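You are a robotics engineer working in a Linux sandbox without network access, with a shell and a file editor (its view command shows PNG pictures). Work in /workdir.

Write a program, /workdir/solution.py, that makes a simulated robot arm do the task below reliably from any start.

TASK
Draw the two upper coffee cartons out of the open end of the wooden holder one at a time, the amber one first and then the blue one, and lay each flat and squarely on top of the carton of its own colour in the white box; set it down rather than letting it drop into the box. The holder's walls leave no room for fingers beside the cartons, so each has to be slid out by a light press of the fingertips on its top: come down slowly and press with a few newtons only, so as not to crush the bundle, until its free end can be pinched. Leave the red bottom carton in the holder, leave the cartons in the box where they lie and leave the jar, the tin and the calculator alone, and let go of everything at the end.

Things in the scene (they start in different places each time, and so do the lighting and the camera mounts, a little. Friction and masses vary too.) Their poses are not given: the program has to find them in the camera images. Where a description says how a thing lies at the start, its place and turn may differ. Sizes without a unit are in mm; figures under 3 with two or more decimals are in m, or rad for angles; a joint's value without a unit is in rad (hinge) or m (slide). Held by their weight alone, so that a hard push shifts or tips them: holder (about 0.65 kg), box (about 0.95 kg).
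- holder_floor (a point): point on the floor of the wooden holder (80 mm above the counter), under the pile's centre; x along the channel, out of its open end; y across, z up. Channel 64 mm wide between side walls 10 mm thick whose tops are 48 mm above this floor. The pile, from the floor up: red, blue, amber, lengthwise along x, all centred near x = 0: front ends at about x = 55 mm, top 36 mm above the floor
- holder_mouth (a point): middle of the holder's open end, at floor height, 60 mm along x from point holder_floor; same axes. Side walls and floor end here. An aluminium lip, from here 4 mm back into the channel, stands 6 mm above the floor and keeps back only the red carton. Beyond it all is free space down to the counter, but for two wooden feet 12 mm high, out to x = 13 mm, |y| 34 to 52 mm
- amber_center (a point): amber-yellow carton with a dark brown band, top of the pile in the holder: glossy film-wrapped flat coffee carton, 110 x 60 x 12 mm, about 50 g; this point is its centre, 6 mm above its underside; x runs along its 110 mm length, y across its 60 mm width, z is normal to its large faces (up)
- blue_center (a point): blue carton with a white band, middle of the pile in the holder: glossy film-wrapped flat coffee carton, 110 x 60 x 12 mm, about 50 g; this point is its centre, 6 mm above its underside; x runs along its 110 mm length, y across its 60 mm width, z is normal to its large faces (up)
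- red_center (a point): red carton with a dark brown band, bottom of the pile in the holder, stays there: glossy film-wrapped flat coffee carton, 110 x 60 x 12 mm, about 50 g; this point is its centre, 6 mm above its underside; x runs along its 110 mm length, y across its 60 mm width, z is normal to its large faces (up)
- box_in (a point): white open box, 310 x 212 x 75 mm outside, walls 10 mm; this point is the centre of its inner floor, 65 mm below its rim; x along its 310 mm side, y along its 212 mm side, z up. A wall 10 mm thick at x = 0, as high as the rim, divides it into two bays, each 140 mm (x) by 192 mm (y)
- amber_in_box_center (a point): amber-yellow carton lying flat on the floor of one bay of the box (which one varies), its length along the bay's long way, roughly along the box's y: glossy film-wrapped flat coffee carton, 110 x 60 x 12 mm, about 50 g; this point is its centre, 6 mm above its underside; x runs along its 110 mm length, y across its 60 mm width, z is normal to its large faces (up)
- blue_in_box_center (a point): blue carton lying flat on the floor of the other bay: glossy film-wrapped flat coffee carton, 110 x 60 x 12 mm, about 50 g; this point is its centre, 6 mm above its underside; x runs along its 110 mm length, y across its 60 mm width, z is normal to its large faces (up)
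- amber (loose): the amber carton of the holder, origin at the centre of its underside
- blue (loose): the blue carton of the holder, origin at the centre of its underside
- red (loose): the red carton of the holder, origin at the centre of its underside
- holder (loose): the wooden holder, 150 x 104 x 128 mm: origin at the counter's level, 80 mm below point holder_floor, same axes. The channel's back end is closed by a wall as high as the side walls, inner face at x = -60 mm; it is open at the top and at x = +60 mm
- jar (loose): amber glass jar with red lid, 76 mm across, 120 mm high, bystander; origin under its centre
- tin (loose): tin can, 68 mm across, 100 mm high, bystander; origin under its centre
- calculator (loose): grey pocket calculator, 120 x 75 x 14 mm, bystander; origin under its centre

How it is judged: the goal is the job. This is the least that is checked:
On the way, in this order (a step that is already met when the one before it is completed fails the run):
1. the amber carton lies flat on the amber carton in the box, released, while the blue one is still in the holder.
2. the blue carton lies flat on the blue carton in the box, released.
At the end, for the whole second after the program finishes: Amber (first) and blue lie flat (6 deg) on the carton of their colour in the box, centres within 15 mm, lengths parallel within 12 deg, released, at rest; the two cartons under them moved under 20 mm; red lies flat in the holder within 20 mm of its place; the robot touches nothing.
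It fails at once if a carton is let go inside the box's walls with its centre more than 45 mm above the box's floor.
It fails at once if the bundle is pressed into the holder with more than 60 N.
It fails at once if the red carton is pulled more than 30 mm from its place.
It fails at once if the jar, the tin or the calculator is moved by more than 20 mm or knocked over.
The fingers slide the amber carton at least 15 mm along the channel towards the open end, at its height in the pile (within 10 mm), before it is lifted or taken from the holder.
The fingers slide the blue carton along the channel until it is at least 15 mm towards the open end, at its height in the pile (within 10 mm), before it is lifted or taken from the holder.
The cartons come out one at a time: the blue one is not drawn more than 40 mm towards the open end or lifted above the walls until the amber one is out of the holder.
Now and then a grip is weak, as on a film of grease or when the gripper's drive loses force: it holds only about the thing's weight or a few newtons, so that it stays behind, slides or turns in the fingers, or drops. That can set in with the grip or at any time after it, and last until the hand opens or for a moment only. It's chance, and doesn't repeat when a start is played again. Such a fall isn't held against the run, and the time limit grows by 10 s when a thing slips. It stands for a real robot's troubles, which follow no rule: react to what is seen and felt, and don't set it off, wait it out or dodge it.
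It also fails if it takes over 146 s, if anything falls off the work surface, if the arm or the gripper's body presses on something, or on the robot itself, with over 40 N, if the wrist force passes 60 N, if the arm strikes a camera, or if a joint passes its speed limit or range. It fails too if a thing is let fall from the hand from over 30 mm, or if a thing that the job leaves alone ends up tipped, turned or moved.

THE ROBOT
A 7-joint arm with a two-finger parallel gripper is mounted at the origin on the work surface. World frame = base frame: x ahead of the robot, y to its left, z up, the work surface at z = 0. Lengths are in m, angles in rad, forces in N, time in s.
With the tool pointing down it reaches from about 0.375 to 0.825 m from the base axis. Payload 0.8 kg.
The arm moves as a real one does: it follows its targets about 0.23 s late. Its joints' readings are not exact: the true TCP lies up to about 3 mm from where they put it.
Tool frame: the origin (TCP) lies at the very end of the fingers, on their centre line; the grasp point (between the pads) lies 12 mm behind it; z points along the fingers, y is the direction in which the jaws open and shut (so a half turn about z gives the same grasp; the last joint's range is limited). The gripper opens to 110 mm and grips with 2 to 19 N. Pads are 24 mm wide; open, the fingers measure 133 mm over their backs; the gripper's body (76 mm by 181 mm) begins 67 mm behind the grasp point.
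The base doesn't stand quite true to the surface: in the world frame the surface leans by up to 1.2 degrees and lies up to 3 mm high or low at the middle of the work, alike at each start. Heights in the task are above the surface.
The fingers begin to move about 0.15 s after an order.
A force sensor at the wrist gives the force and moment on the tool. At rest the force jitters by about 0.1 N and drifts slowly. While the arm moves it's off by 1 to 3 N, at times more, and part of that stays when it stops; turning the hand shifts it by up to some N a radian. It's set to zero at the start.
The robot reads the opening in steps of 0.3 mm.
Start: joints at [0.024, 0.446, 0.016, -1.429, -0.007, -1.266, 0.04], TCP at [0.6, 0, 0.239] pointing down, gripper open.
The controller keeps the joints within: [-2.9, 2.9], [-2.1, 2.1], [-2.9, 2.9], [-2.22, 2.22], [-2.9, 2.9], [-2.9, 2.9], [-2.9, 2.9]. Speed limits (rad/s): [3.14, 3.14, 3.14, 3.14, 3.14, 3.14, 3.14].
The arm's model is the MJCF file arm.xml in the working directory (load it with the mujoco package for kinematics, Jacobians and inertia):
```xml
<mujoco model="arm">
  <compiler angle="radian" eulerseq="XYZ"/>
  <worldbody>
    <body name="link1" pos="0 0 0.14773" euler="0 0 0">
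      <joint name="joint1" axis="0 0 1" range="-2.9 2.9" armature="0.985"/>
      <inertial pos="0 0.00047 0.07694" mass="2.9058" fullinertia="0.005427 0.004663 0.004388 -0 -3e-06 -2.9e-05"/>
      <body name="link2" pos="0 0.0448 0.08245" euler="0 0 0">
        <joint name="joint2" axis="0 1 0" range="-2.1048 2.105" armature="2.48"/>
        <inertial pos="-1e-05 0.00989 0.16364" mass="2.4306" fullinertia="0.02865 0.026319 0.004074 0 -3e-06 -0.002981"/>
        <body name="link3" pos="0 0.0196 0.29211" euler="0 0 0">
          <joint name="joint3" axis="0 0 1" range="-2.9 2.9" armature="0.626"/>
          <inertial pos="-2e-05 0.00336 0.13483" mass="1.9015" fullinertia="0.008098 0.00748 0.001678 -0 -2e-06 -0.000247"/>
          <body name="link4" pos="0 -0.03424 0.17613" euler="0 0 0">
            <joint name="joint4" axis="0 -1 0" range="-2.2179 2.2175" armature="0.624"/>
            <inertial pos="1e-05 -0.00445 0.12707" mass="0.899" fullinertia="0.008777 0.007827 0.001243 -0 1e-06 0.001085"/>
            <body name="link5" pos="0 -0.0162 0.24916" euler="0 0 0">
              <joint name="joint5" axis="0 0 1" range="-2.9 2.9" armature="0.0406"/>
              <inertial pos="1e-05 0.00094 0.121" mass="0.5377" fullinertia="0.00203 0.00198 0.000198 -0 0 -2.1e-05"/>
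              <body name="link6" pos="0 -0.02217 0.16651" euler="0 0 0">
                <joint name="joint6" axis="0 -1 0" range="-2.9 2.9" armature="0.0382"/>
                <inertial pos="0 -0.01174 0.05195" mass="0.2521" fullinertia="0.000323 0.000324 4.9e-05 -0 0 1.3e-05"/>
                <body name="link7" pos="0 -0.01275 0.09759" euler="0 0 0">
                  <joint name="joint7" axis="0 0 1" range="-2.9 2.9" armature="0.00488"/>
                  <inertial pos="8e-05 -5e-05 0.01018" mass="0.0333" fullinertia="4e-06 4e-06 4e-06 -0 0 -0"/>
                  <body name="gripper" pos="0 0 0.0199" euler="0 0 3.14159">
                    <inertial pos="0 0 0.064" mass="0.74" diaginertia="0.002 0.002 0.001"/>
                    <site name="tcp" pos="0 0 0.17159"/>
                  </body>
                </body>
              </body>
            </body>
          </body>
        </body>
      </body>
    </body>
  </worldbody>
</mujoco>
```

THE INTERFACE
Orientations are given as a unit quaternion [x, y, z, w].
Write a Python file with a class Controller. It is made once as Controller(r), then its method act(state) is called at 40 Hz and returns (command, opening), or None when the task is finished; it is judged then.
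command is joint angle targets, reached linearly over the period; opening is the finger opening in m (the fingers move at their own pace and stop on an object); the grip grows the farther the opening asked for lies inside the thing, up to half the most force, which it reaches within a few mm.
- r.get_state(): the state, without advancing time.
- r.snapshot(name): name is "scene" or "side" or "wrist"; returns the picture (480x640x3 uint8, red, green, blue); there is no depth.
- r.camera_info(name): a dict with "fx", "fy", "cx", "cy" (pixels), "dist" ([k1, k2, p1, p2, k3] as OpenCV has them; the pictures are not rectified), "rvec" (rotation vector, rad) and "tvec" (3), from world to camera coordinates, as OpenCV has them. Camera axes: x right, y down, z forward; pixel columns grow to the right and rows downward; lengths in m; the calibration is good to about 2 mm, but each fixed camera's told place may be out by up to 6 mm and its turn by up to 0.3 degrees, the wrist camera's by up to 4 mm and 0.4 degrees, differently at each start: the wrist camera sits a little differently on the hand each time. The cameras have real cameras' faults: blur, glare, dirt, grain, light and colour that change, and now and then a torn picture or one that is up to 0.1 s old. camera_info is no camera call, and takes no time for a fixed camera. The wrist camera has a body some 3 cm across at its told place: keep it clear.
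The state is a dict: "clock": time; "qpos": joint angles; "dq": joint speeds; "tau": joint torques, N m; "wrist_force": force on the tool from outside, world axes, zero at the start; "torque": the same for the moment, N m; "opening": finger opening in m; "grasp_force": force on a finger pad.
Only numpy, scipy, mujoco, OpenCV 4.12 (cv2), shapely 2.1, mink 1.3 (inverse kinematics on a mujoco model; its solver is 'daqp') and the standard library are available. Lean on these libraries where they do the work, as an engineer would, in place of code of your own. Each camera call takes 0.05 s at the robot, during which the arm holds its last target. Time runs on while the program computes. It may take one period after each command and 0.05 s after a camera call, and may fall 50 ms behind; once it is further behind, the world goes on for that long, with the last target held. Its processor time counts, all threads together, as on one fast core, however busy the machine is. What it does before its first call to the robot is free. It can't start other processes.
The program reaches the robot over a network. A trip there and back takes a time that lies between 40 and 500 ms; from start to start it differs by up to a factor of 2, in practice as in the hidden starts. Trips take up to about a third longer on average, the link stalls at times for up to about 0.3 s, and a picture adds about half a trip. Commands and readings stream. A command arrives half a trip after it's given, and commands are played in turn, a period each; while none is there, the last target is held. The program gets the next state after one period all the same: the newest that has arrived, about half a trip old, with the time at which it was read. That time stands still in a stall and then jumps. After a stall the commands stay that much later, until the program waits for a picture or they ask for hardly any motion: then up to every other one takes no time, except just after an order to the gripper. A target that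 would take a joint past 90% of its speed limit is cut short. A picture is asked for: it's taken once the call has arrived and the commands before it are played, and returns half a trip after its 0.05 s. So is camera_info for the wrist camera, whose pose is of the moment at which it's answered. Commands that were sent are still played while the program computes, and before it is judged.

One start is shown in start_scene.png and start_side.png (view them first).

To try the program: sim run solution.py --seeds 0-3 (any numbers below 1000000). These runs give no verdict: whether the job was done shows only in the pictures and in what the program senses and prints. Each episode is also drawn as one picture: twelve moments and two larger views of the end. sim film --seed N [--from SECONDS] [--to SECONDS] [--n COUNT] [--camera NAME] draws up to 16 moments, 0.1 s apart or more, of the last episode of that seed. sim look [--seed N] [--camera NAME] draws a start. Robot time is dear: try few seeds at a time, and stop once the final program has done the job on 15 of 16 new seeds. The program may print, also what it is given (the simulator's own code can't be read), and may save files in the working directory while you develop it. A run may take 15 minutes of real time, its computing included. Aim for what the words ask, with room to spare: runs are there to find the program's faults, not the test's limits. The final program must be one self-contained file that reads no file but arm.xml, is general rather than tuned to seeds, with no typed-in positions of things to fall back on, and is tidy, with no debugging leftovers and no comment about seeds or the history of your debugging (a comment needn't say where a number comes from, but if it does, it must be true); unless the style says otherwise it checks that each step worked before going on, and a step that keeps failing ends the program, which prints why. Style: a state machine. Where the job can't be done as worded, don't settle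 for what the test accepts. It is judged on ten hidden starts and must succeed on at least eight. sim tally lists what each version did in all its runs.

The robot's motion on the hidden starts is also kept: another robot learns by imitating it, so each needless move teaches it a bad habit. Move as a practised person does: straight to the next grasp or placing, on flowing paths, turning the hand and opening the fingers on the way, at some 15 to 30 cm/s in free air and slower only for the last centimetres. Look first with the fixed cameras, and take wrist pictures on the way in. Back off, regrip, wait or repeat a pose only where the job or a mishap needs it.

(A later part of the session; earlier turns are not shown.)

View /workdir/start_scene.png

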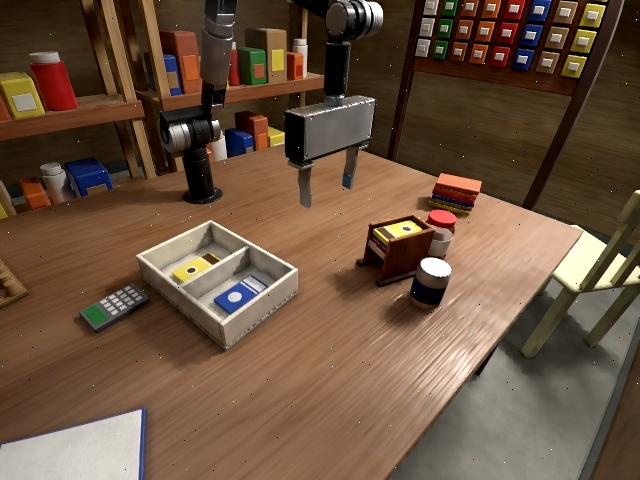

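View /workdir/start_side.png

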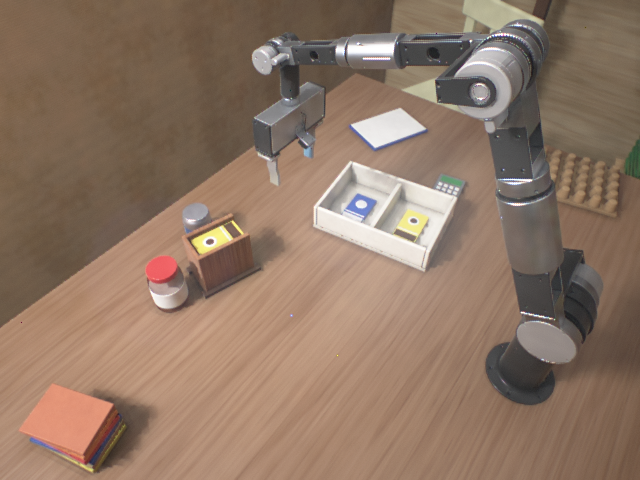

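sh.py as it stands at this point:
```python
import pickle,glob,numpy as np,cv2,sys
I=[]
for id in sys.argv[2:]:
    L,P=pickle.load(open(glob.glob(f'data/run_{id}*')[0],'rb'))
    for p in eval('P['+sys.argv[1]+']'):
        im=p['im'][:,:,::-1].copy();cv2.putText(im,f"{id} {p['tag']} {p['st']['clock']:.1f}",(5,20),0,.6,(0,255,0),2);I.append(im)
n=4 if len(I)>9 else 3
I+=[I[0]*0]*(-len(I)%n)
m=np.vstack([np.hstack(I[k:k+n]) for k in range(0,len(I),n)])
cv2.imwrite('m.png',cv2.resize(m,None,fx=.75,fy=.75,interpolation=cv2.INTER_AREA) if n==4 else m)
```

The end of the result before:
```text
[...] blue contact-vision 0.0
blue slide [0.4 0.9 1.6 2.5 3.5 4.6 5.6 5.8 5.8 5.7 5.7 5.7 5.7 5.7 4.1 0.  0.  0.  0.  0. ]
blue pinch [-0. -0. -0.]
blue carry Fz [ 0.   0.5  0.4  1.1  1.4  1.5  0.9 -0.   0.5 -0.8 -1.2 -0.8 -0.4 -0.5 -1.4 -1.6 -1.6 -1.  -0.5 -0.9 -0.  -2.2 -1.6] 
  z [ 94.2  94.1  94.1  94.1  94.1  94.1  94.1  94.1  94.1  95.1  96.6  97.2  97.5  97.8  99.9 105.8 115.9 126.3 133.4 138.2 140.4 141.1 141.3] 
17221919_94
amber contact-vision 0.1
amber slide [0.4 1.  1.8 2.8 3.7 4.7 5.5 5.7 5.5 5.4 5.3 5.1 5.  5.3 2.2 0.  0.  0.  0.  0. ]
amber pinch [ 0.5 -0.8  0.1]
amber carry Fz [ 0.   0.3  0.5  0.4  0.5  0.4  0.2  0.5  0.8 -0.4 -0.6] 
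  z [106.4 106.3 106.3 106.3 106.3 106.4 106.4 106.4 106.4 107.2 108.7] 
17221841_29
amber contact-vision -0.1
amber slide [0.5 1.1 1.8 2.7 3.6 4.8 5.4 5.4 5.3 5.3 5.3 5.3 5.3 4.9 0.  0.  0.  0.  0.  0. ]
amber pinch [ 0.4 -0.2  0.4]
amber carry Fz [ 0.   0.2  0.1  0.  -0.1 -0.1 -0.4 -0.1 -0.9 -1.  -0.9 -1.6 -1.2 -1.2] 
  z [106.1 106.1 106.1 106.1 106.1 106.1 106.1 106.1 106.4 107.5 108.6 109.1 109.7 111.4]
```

```bash
cd /workdir; cat > gl.py <<'E'
import pickle,glob,numpy as np,sys
np.set_printoptions(precision=1,suppress=True,linewidth=220)
for id in sys.argv[2:]:
    L,P=pickle.load(open(glob.glob(f'data/run_{id}*')[0],'rb'));print(id);last=None
    for l in L:
        k=(l['tag'],round(l['grasp_force']*2),round(l['opening']*500))
        if l['tag'] in sys.argv[1].split(',') and k!=last: print(' ',l['tag'],f"{l['clock']:.2f} g {l['grasp_force']:.2f} o {l['opening']*1e3:.1f}",l['hand'][:3,3]*1e3,l['cmd'][:3]*1e3,l['wrist_force'])
        last=k
E
python gl.py carry,diagnose,aim 17221287 17221802 17221919 17221841; python - <<'E'
import pickle,glob,numpy as np
L,P=pickle.load(open(glob.glob('data/run_17221287*')[0],'rb'))
for l in L:
    if 5.2<l['clock']<6.6: print(l['tag'],round(l['clock'],2),(l['hand'][:3,3]*1e3).round(2),(l['cmd'][:3]*1e3).round(2),round(l['grasp_force'],2))
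E
python sh.py -3: 17221287 17221802 17221919 17221841
```

View /workdir/m.png

```text
17221287
  carry 17.79 g 9.49 o 59.9 [585.1  73.7 106.3] [585.   73.8 106.2] [ 1.2 -4.3  0.2]
  aim 20.28 g 9.49 o 59.9 [ 448.6 -203.3  141.6] [ 408.  -253.9  140. ] [ 1.  -4.9 -0.4]
  carry 36.59 g 9.49 o 59.9 [583.2  73.4  94.2] [583.   73.8  93.9] [ 1.7 -3.8  0.3]
  carry 36.79 g 7.96 o 59.9 [583.3  73.3  94.2] [583.   73.8  96.8] [ 2.2 -3.7  0.1]
  carry 36.82 g 6.08 o 59.9 [583.3  73.3  94.2] [583.   73.7  97.2] [ 2.1 -3.8  0.1]
  carry 36.84 g 5.54 o 59.9 [583.3  73.3  94.2] [583.   73.5  97.4] [ 2.  -3.7  0. ]
  diagnose 37.04 g 5.28 o 59.9 [583.3  73.2  94.1] [583.   72.7  97.8] [ 2.1 -3.8  0.4]
  diagnose 37.39 g 9.54 o 60.2 [581.9  73.1  94.1] [583.   72.7  97.8] [ 3.5 -3.7 -0.2]
17221802
  carry 12.86 g 10.54 o 59.9 [450.7 170.1 106.3] [450.6 169.9 105.9] [ 0.6 -2.3 -0.1]
  carry 12.89 g 9.49 o 59.9 [450.7 170.1 106.2] [450.6 169.9 106. ] [-0.5 -2.2  1. ]
  aim 15.18 g 9.48 o 59.9 [418.9 -83.2 141. ] [ 405.4 -177.2  140. ] [ 0.2 -2.1 -1.1]
  carry 31.82 g 10.66 o 59.9 [450.3 170.   94.2] [450.1 170.   94. ] [-0.9 -2.4  0.4]
  carry 31.86 g 9.49 o 59.9 [450.3 169.9  94.2] [450.1 170.   94. ] [-1.  -2.6  0.7]
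  aim 34.10 g 9.50 o 59.9 [500.5 -43.  141.5] [ 546.8 -137.7  140. ] [-1.1 -2.   0.3]
  aim 34.20 g 6.57 o 59.9 [513.8 -70.5 141.5] [ 546.8 -137.7  140. ] [-0.8 -3.5 -0.1]
  aim 34.23 g 2.46 o 59.9 [516.9 -76.8 141.5] [ 546.8 -137.7  140. ] [-0.1 -2.7  0.4]
  aim 34.25 g 0.83 o 59.9 [519.8 -82.9 141.5] [ 546.8 -137.7  140. ] [-0.8 -2.6  0.1]
  aim 34.27 g 0.34 o 59.9 [521.6 -86.9 141.5] [ 546.8 -137.7  140. ] [ 0.5 -2.5 -0.1]
  aim 34.30 g 0.79 o 60.2 [525.1 -94.2 141.5] [ 546.8 -137.7  140. ] [-1.2 -2.3 -0.9]
  aim 34.33 g 0.39 o 60.2 [527.6 -99.4 141.5] [ 546.8 -137.7  140. ] [-0.  -2.6 -0.7]
  aim 34.35 g 1.24 o 60.2 [ 529.7 -104.2  141.5] [ 546.8 -137.7  140. ] [ 0.3 -2.5 -0.4]
  aim 34.38 g 2.34 o 60.2 [ 532.3 -110.1  141.4] [ 546.8 -137.7  140. ] [-0.2 -2.1 -0.5]
  aim 34.40 g 1.95 o 60.2 [ 533.5 -112.8  141.4] [ 546.8 -137.7  140. ] [-0.  -1.5 -0.6]
  aim 34.42 g 1.52 o 60.2 [ 535.2 -116.5  141.4] [ 546.8 -137.7  140. ] [ 0.1 -2.  -0.3]
  diagnose 34.45 g 1.23 o 60.2 [ 536.7 -119.8  141.4] [ 546.8 -137.7  140. ] [-0.2 -3.3 -0.4]
  diagnose 35.79 g 0.00 o 60.2 [ 546.8 -137.7  140. ] [ 546.8 -137.7  140. ] [-0.4 -2.4 -0. ]
17221919
  carry 11.95 g 9.50 o 59.9 [522.3 111.6 106.4] [522.  111.7 106.1] [0.5 5.2 0.1]
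  carry 12.82 g 6.82 o 59.9 [521.2 107.7 106.9] [524.9  33.5 113.7] [-0.4  6.3 -0.2]
  carry 12.84 g 5.80 o 59.9 [521.4 106.8 107.2] [524.9  31.9 115.1] [-0.4  6.  -0.3]
  carry 12.88 g 5.15 o 59.9 [521.8 104.6 107.7] [525.   30.9 116.2] [-0.8  6.  -0.6]
  diagnose 13.04 g 4.96 o 59.9 [522.7  85.7 109.3] [525.1  29.  118.7] [-0.8  5.6 -1.1]
  diagnose 13.40 g 9.50 o 59.9 [524.4  36.8 114. ] [525.1  29.  118.7] [-1.7  5.2 -1. ]
17221841
  carry 11.65 g 10.20 o 59.9 [587.2  62.3 106.1] [587.1  62.2 105.9] [-3.5 -1.4  0.1]
  carry 11.68 g 9.49 o 59.9 [587.2  62.3 106.1] [587.1  62.2 105.9] [-3.2 -1.4  0.3]
  carry 12.78 g 6.86 o 59.9 [579.4  26.2 109.2] [587.9 -28.9 139.2] [-2.  -2.1 -1.3]
  carry 12.80 g 5.58 o 59.9 [578.6  22.3 109.4] [591.1 -30.3 139.6] [-3.1 -1.1 -0.8]
  carry 12.82 g 5.20 o 59.9 [577.8  18.3 109.5] [593.5 -31.4 139.8] [-2.3 -1.5 -1.1]
  carry 12.85 g 9.50 o 59.9 [577.   14.5 109.7] [595.2 -32.1 139.9] [-2.4 -1.3 -1.1]
  diagnose 13.00 g 9.50 o 59.9 [572.9  -5.8 114.2] [598.7 -33.7 140. ] [-2.6 -1.5 -1.1]
press 5.23 [590.8  176.85 136.93] [586.9  176.64 117.93] 0.0
press 5.26 [591.29 177.14 135.12] [586.71 176.58 117.76] 0.0
press 5.28 [591.8  177.44 133.48] [586.57 176.54 117.64] 0.0
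press 5.3 [592.15 177.63 132.49] [586.48 176.51 117.57] 0.0
press 5.33 [592.67 177.9  131.16] [586.43 176.49 117.52] 0.0
press 5.36 [593.16 178.17 129.58] [586.38 176.48 117.47] 0.0
press 5.38 [593.27 178.29 128.47] [586.33 176.47 117.43] 0.0
press 5.41 [593.2  178.32 127.41] [586.28 176.45 117.39] 0.0
press 5.43 [593.   178.31 126.43] [586.24 176.44 117.35] 0.0
press 5.46 [592.68 178.26 125.51] [586.19 176.42 117.31] 0.0
press 5.48 [592.3  178.16 124.67] [586.14 176.41 117.27] 0.0
press 5.51 [591.83 178.04 123.89] [586.09 176.39 117.22] 0.0
press 5.53 [591.37 177.91 123.11] [586.04 176.38 117.18] 0.0
press 5.56 [590.85 177.77 122.31] [586.   176.36 117.14] 0.0
press 5.58 [590.32 177.61 121.51] [585.95 176.35 117.1 ] 0.0
press 5.61 [589.79 177.46 120.76] [585.9  176.34 117.06] 0.0
press 5.63 [589.27 177.32 120.03] [585.85 176.32 117.02] 0.0
press 5.66 [588.79 177.16 119.37] [585.8  176.31 116.97] 0.0
press 5.68 [588.35 177.04 118.76] [585.76 176.29 116.93] 0.0
press 5.71 [587.94 176.93 118.21] [585.71 176.28 116.89] 0.0
press 5.73 [587.6  176.81 117.74] [585.66 176.26 116.85] 0.0
press 5.76 [587.3  176.73 117.34] [585.61 176.25 116.81] 0.0
press 5.78 [587.07 176.66 117.01] [585.56 176.23 116.76] 0.0
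press 5.81 [586.88 176.6  116.71] [585.52 176.22 116.72] 0.0
press 5.83 [586.75 176.56 116.54] [585.47 176.21 116.68] 0.0
press 5.86 [586.56 176.52 116.26] [585.42 176.19 116.64] 0.0
press 5.88 [586.43 176.48 116.07] [585.37 176.18 116.6 ] 0.0
press 5.9 [586.37 176.45 115.97] [585.32 176.16 116.56] 0.0
slide 5.92 [586.3  176.42 115.83] [585.32 176.16 116.56] 0.55
slide 5.96 [586.31 176.43 115.86] [585.32 176.13 116.55] 0.3
slide 5.98 [586.27 176.43 115.88] [585.33 176.07 116.55] 0.0
slide 6.0 [586.21 176.43 115.88] [585.33 175.94 116.55] 0.0
slide 6.03 [586.07 176.37 115.91] [585.33 175.75 116.54] 0.0
slide 6.06 [585.98 176.34 115.93] [585.33 175.47 116.54] 0.0
slide 6.08 [585.91 176.32 115.97] [585.34 175.1  116.52] 0.0
slide 6.1 [585.88 176.3  116.03] [585.34 174.64 116.51] 0.0
slide 6.13 [585.82 176.29 116.13] [585.35 174.07 116.49] 0.0
slide 6.15 [585.79 176.28 116.19] [585.35 173.39 116.47] 0.0
slide 6.18 [585.75 176.27 116.29] [585.36 172.61 116.45] 0.0
slide 6.21 [585.73 176.25 116.35] [585.37 171.72 116.43] 0.0
slide 6.22 [585.72 176.24 116.41] [585.38 170.73 116.4 ] 0.0
slide 6.26 [585.67 176.24 116.45] [585.39 169.64 116.37] 0.0
slide 6.28 [585.63 176.22 116.49] [585.4  168.45 116.33] 0.0
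slide 6.31 [585.6  176.23 116.52] [585.42 167.18 116.29] 0.0
slide 6.33 [585.55 176.2  116.52] [585.43 165.82 116.25] 0.0
slide 6.36 [585.5  176.19 116.52] [585.45 164.39 116.21] 0.0
slide 6.38 [585.48 176.18 116.54] [585.46 162.9  116.17] 0.0
slide 6.41 [585.45 176.15 116.54] [585.48 161.35 116.12] 0.0
slide 6.43 [585.41 176.16 116.53] [585.49 159.76 116.08] 0.0
slide 6.45 [585.39 176.13 116.53] [585.51 158.14 116.03] 0.0
slide 6.47 [585.37 176.14 116.54] [585.53 156.5  115.98] 0.0
slide 6.5 [585.33 176.13 116.53] [585.54 154.84 115.94] 0.0
slide 6.53 [585.26 176.09 116.52] [585.56 153.19 115.89] 0.0
slide 6.56 [585.21 176.09 116.52] [585.58 151.56 115.84] 0.0
slide 6.58 [585.1  176.06 116.5 ] [585.59 149.95 115.79] 0.0
```

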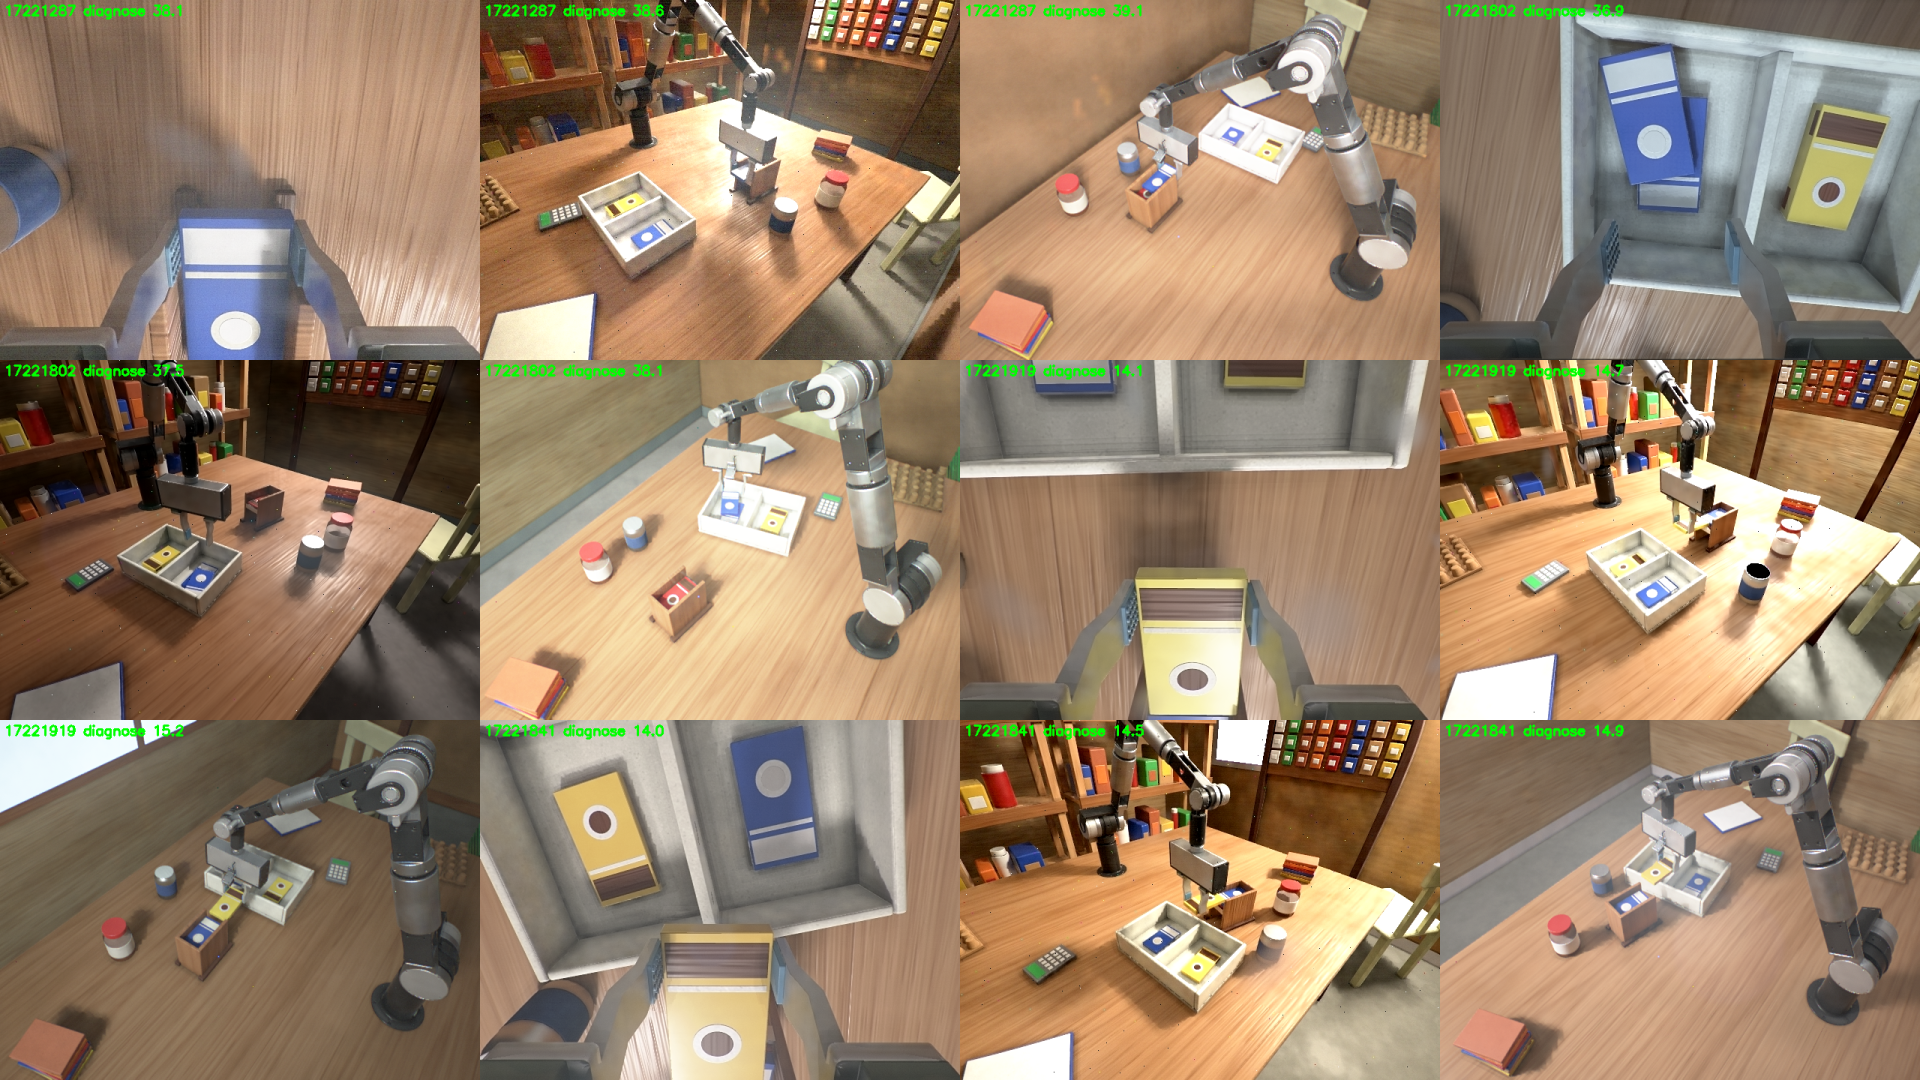

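```bash
cd /workdir; for g in osmesa egl; do MUJOCO_GL=$g python -c "
import mujoco
m=mujoco.MjModel.from_xml_path('arm.xml');r=mujoco.Renderer(m,48,64);print('ok')" 2>&1 | tail -1; done
python gl.py carry,aim,set_down 16913477 16913447 16913491 16913410 | awk '$4<9.3'
cat > inj2.py <<'E'
class Controller(Controller):
    forced=None
    def inject(s,out): return (out[0],s.forced) if s.forced else out
    def gripping_firmly(s): return s.gripping()
    def aim(s):
        s.tag='hang';yield from s.wait(.4)
        for o in(.0597,.0598,.05987,.05992):
            s.forced=o;yield from s.wait(.9);s.forced=None;yield from s.wait(.4);s.wrist_view()
        s.fixed_views()
        s.forced=.07;yield from s.wait(.5);s.forced=None;s.arm.opening=.11
        yield from s.go(shift(z=.06)@s.arm.goal_pose()@shift(-.04));yield from s.wait(.4);s.tag='dropped';s.wrist_view();s.fixed_views()
        if s.colour=='blue': return None
        s.to_do.pop(0);s.carton=s.pile@shift(z=-THICK);return s.approach
E
python mkdev.py inj2.py; sim run dev.py --seeds 10-11 | tee out.txt; python - <<'E'
import re,os
ids=re.findall(r' id (\S+)',open('out.txt').read())
os.system('python sh.py \'slice(None)\' '+' '.join(ids)) if 0 else None
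import pickle,cv2,numpy as np
I=[]
for i in ids:
    L,P=pickle.load(open(f'data/run_{i}.pkl','rb'));I+=[p['im'][:,:,::-1] for p in P if p['name']=='wrist' and p['tag'] in('hang','dropped')]
I+=[I[0]*0]*(-len(I)%5);cv2.imwrite('m.png',cv2.resize(np.vstack([np.hstack(I[k:k+5]) for k in range(0,len(I),5)]),None,fx=.6,fy=.6,interpolation=cv2.INTER_AREA))
E
```

View /workdir/m.png

```text
AttributeError: 'NoneType' object has no attribute 'glGetError'
AttributeError: 'NoneType' object has no attribute 'eglQueryString'
16913477
16913447
16913491
16913410
seed 10: ran (52.54 s, 0.86 s of it while the program computed)
  peaks (forces smoothed over 0.04 s; joint_speed as a share of its limit): {'wrist_N': 5.66, 'joint_speed': 0.73}
  printed:
    id 17417925_8
    slid [ 0.0421 -0.0016  0.    ]
    slid [ 0.0416 -0.0024 -0.012 ]
    Both cartons are stacked in the box.
    survey@0.0 approach@1.4 press@4.6 slide@7.8 pinch@10.7 carry@12.3 approach@25.1 press@28.8 slide@31.7 pinch@34.7 carry@36.3
seed 11: ran (57.96 s, 0.52 s of it while the program computed)
  peaks (forces smoothed over 0.04 s; joint_speed as a share of its limit): {'wrist_N': 6.08, 'joint_speed': 0.78}
  printed:
    id 17417923_38
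    slid [ 0.0425 -0.0003  0.0001]
    slid [ 0.0423 -0.0025 -0.012 ]
    Both cartons are stacked in the box.
    survey@0.0 approach@1.9 press@5.7 slide@9.4 pinch@12.5 carry@14.0 approach@28.5 press@32.9 slide@36.1 pinch@39.2 carry@40.8
seed 10 drawn, picture: /workdir/pics/film_24_10.png
seed 11 drawn, picture: /workdir/pics/film_24_11.png
2 run
```

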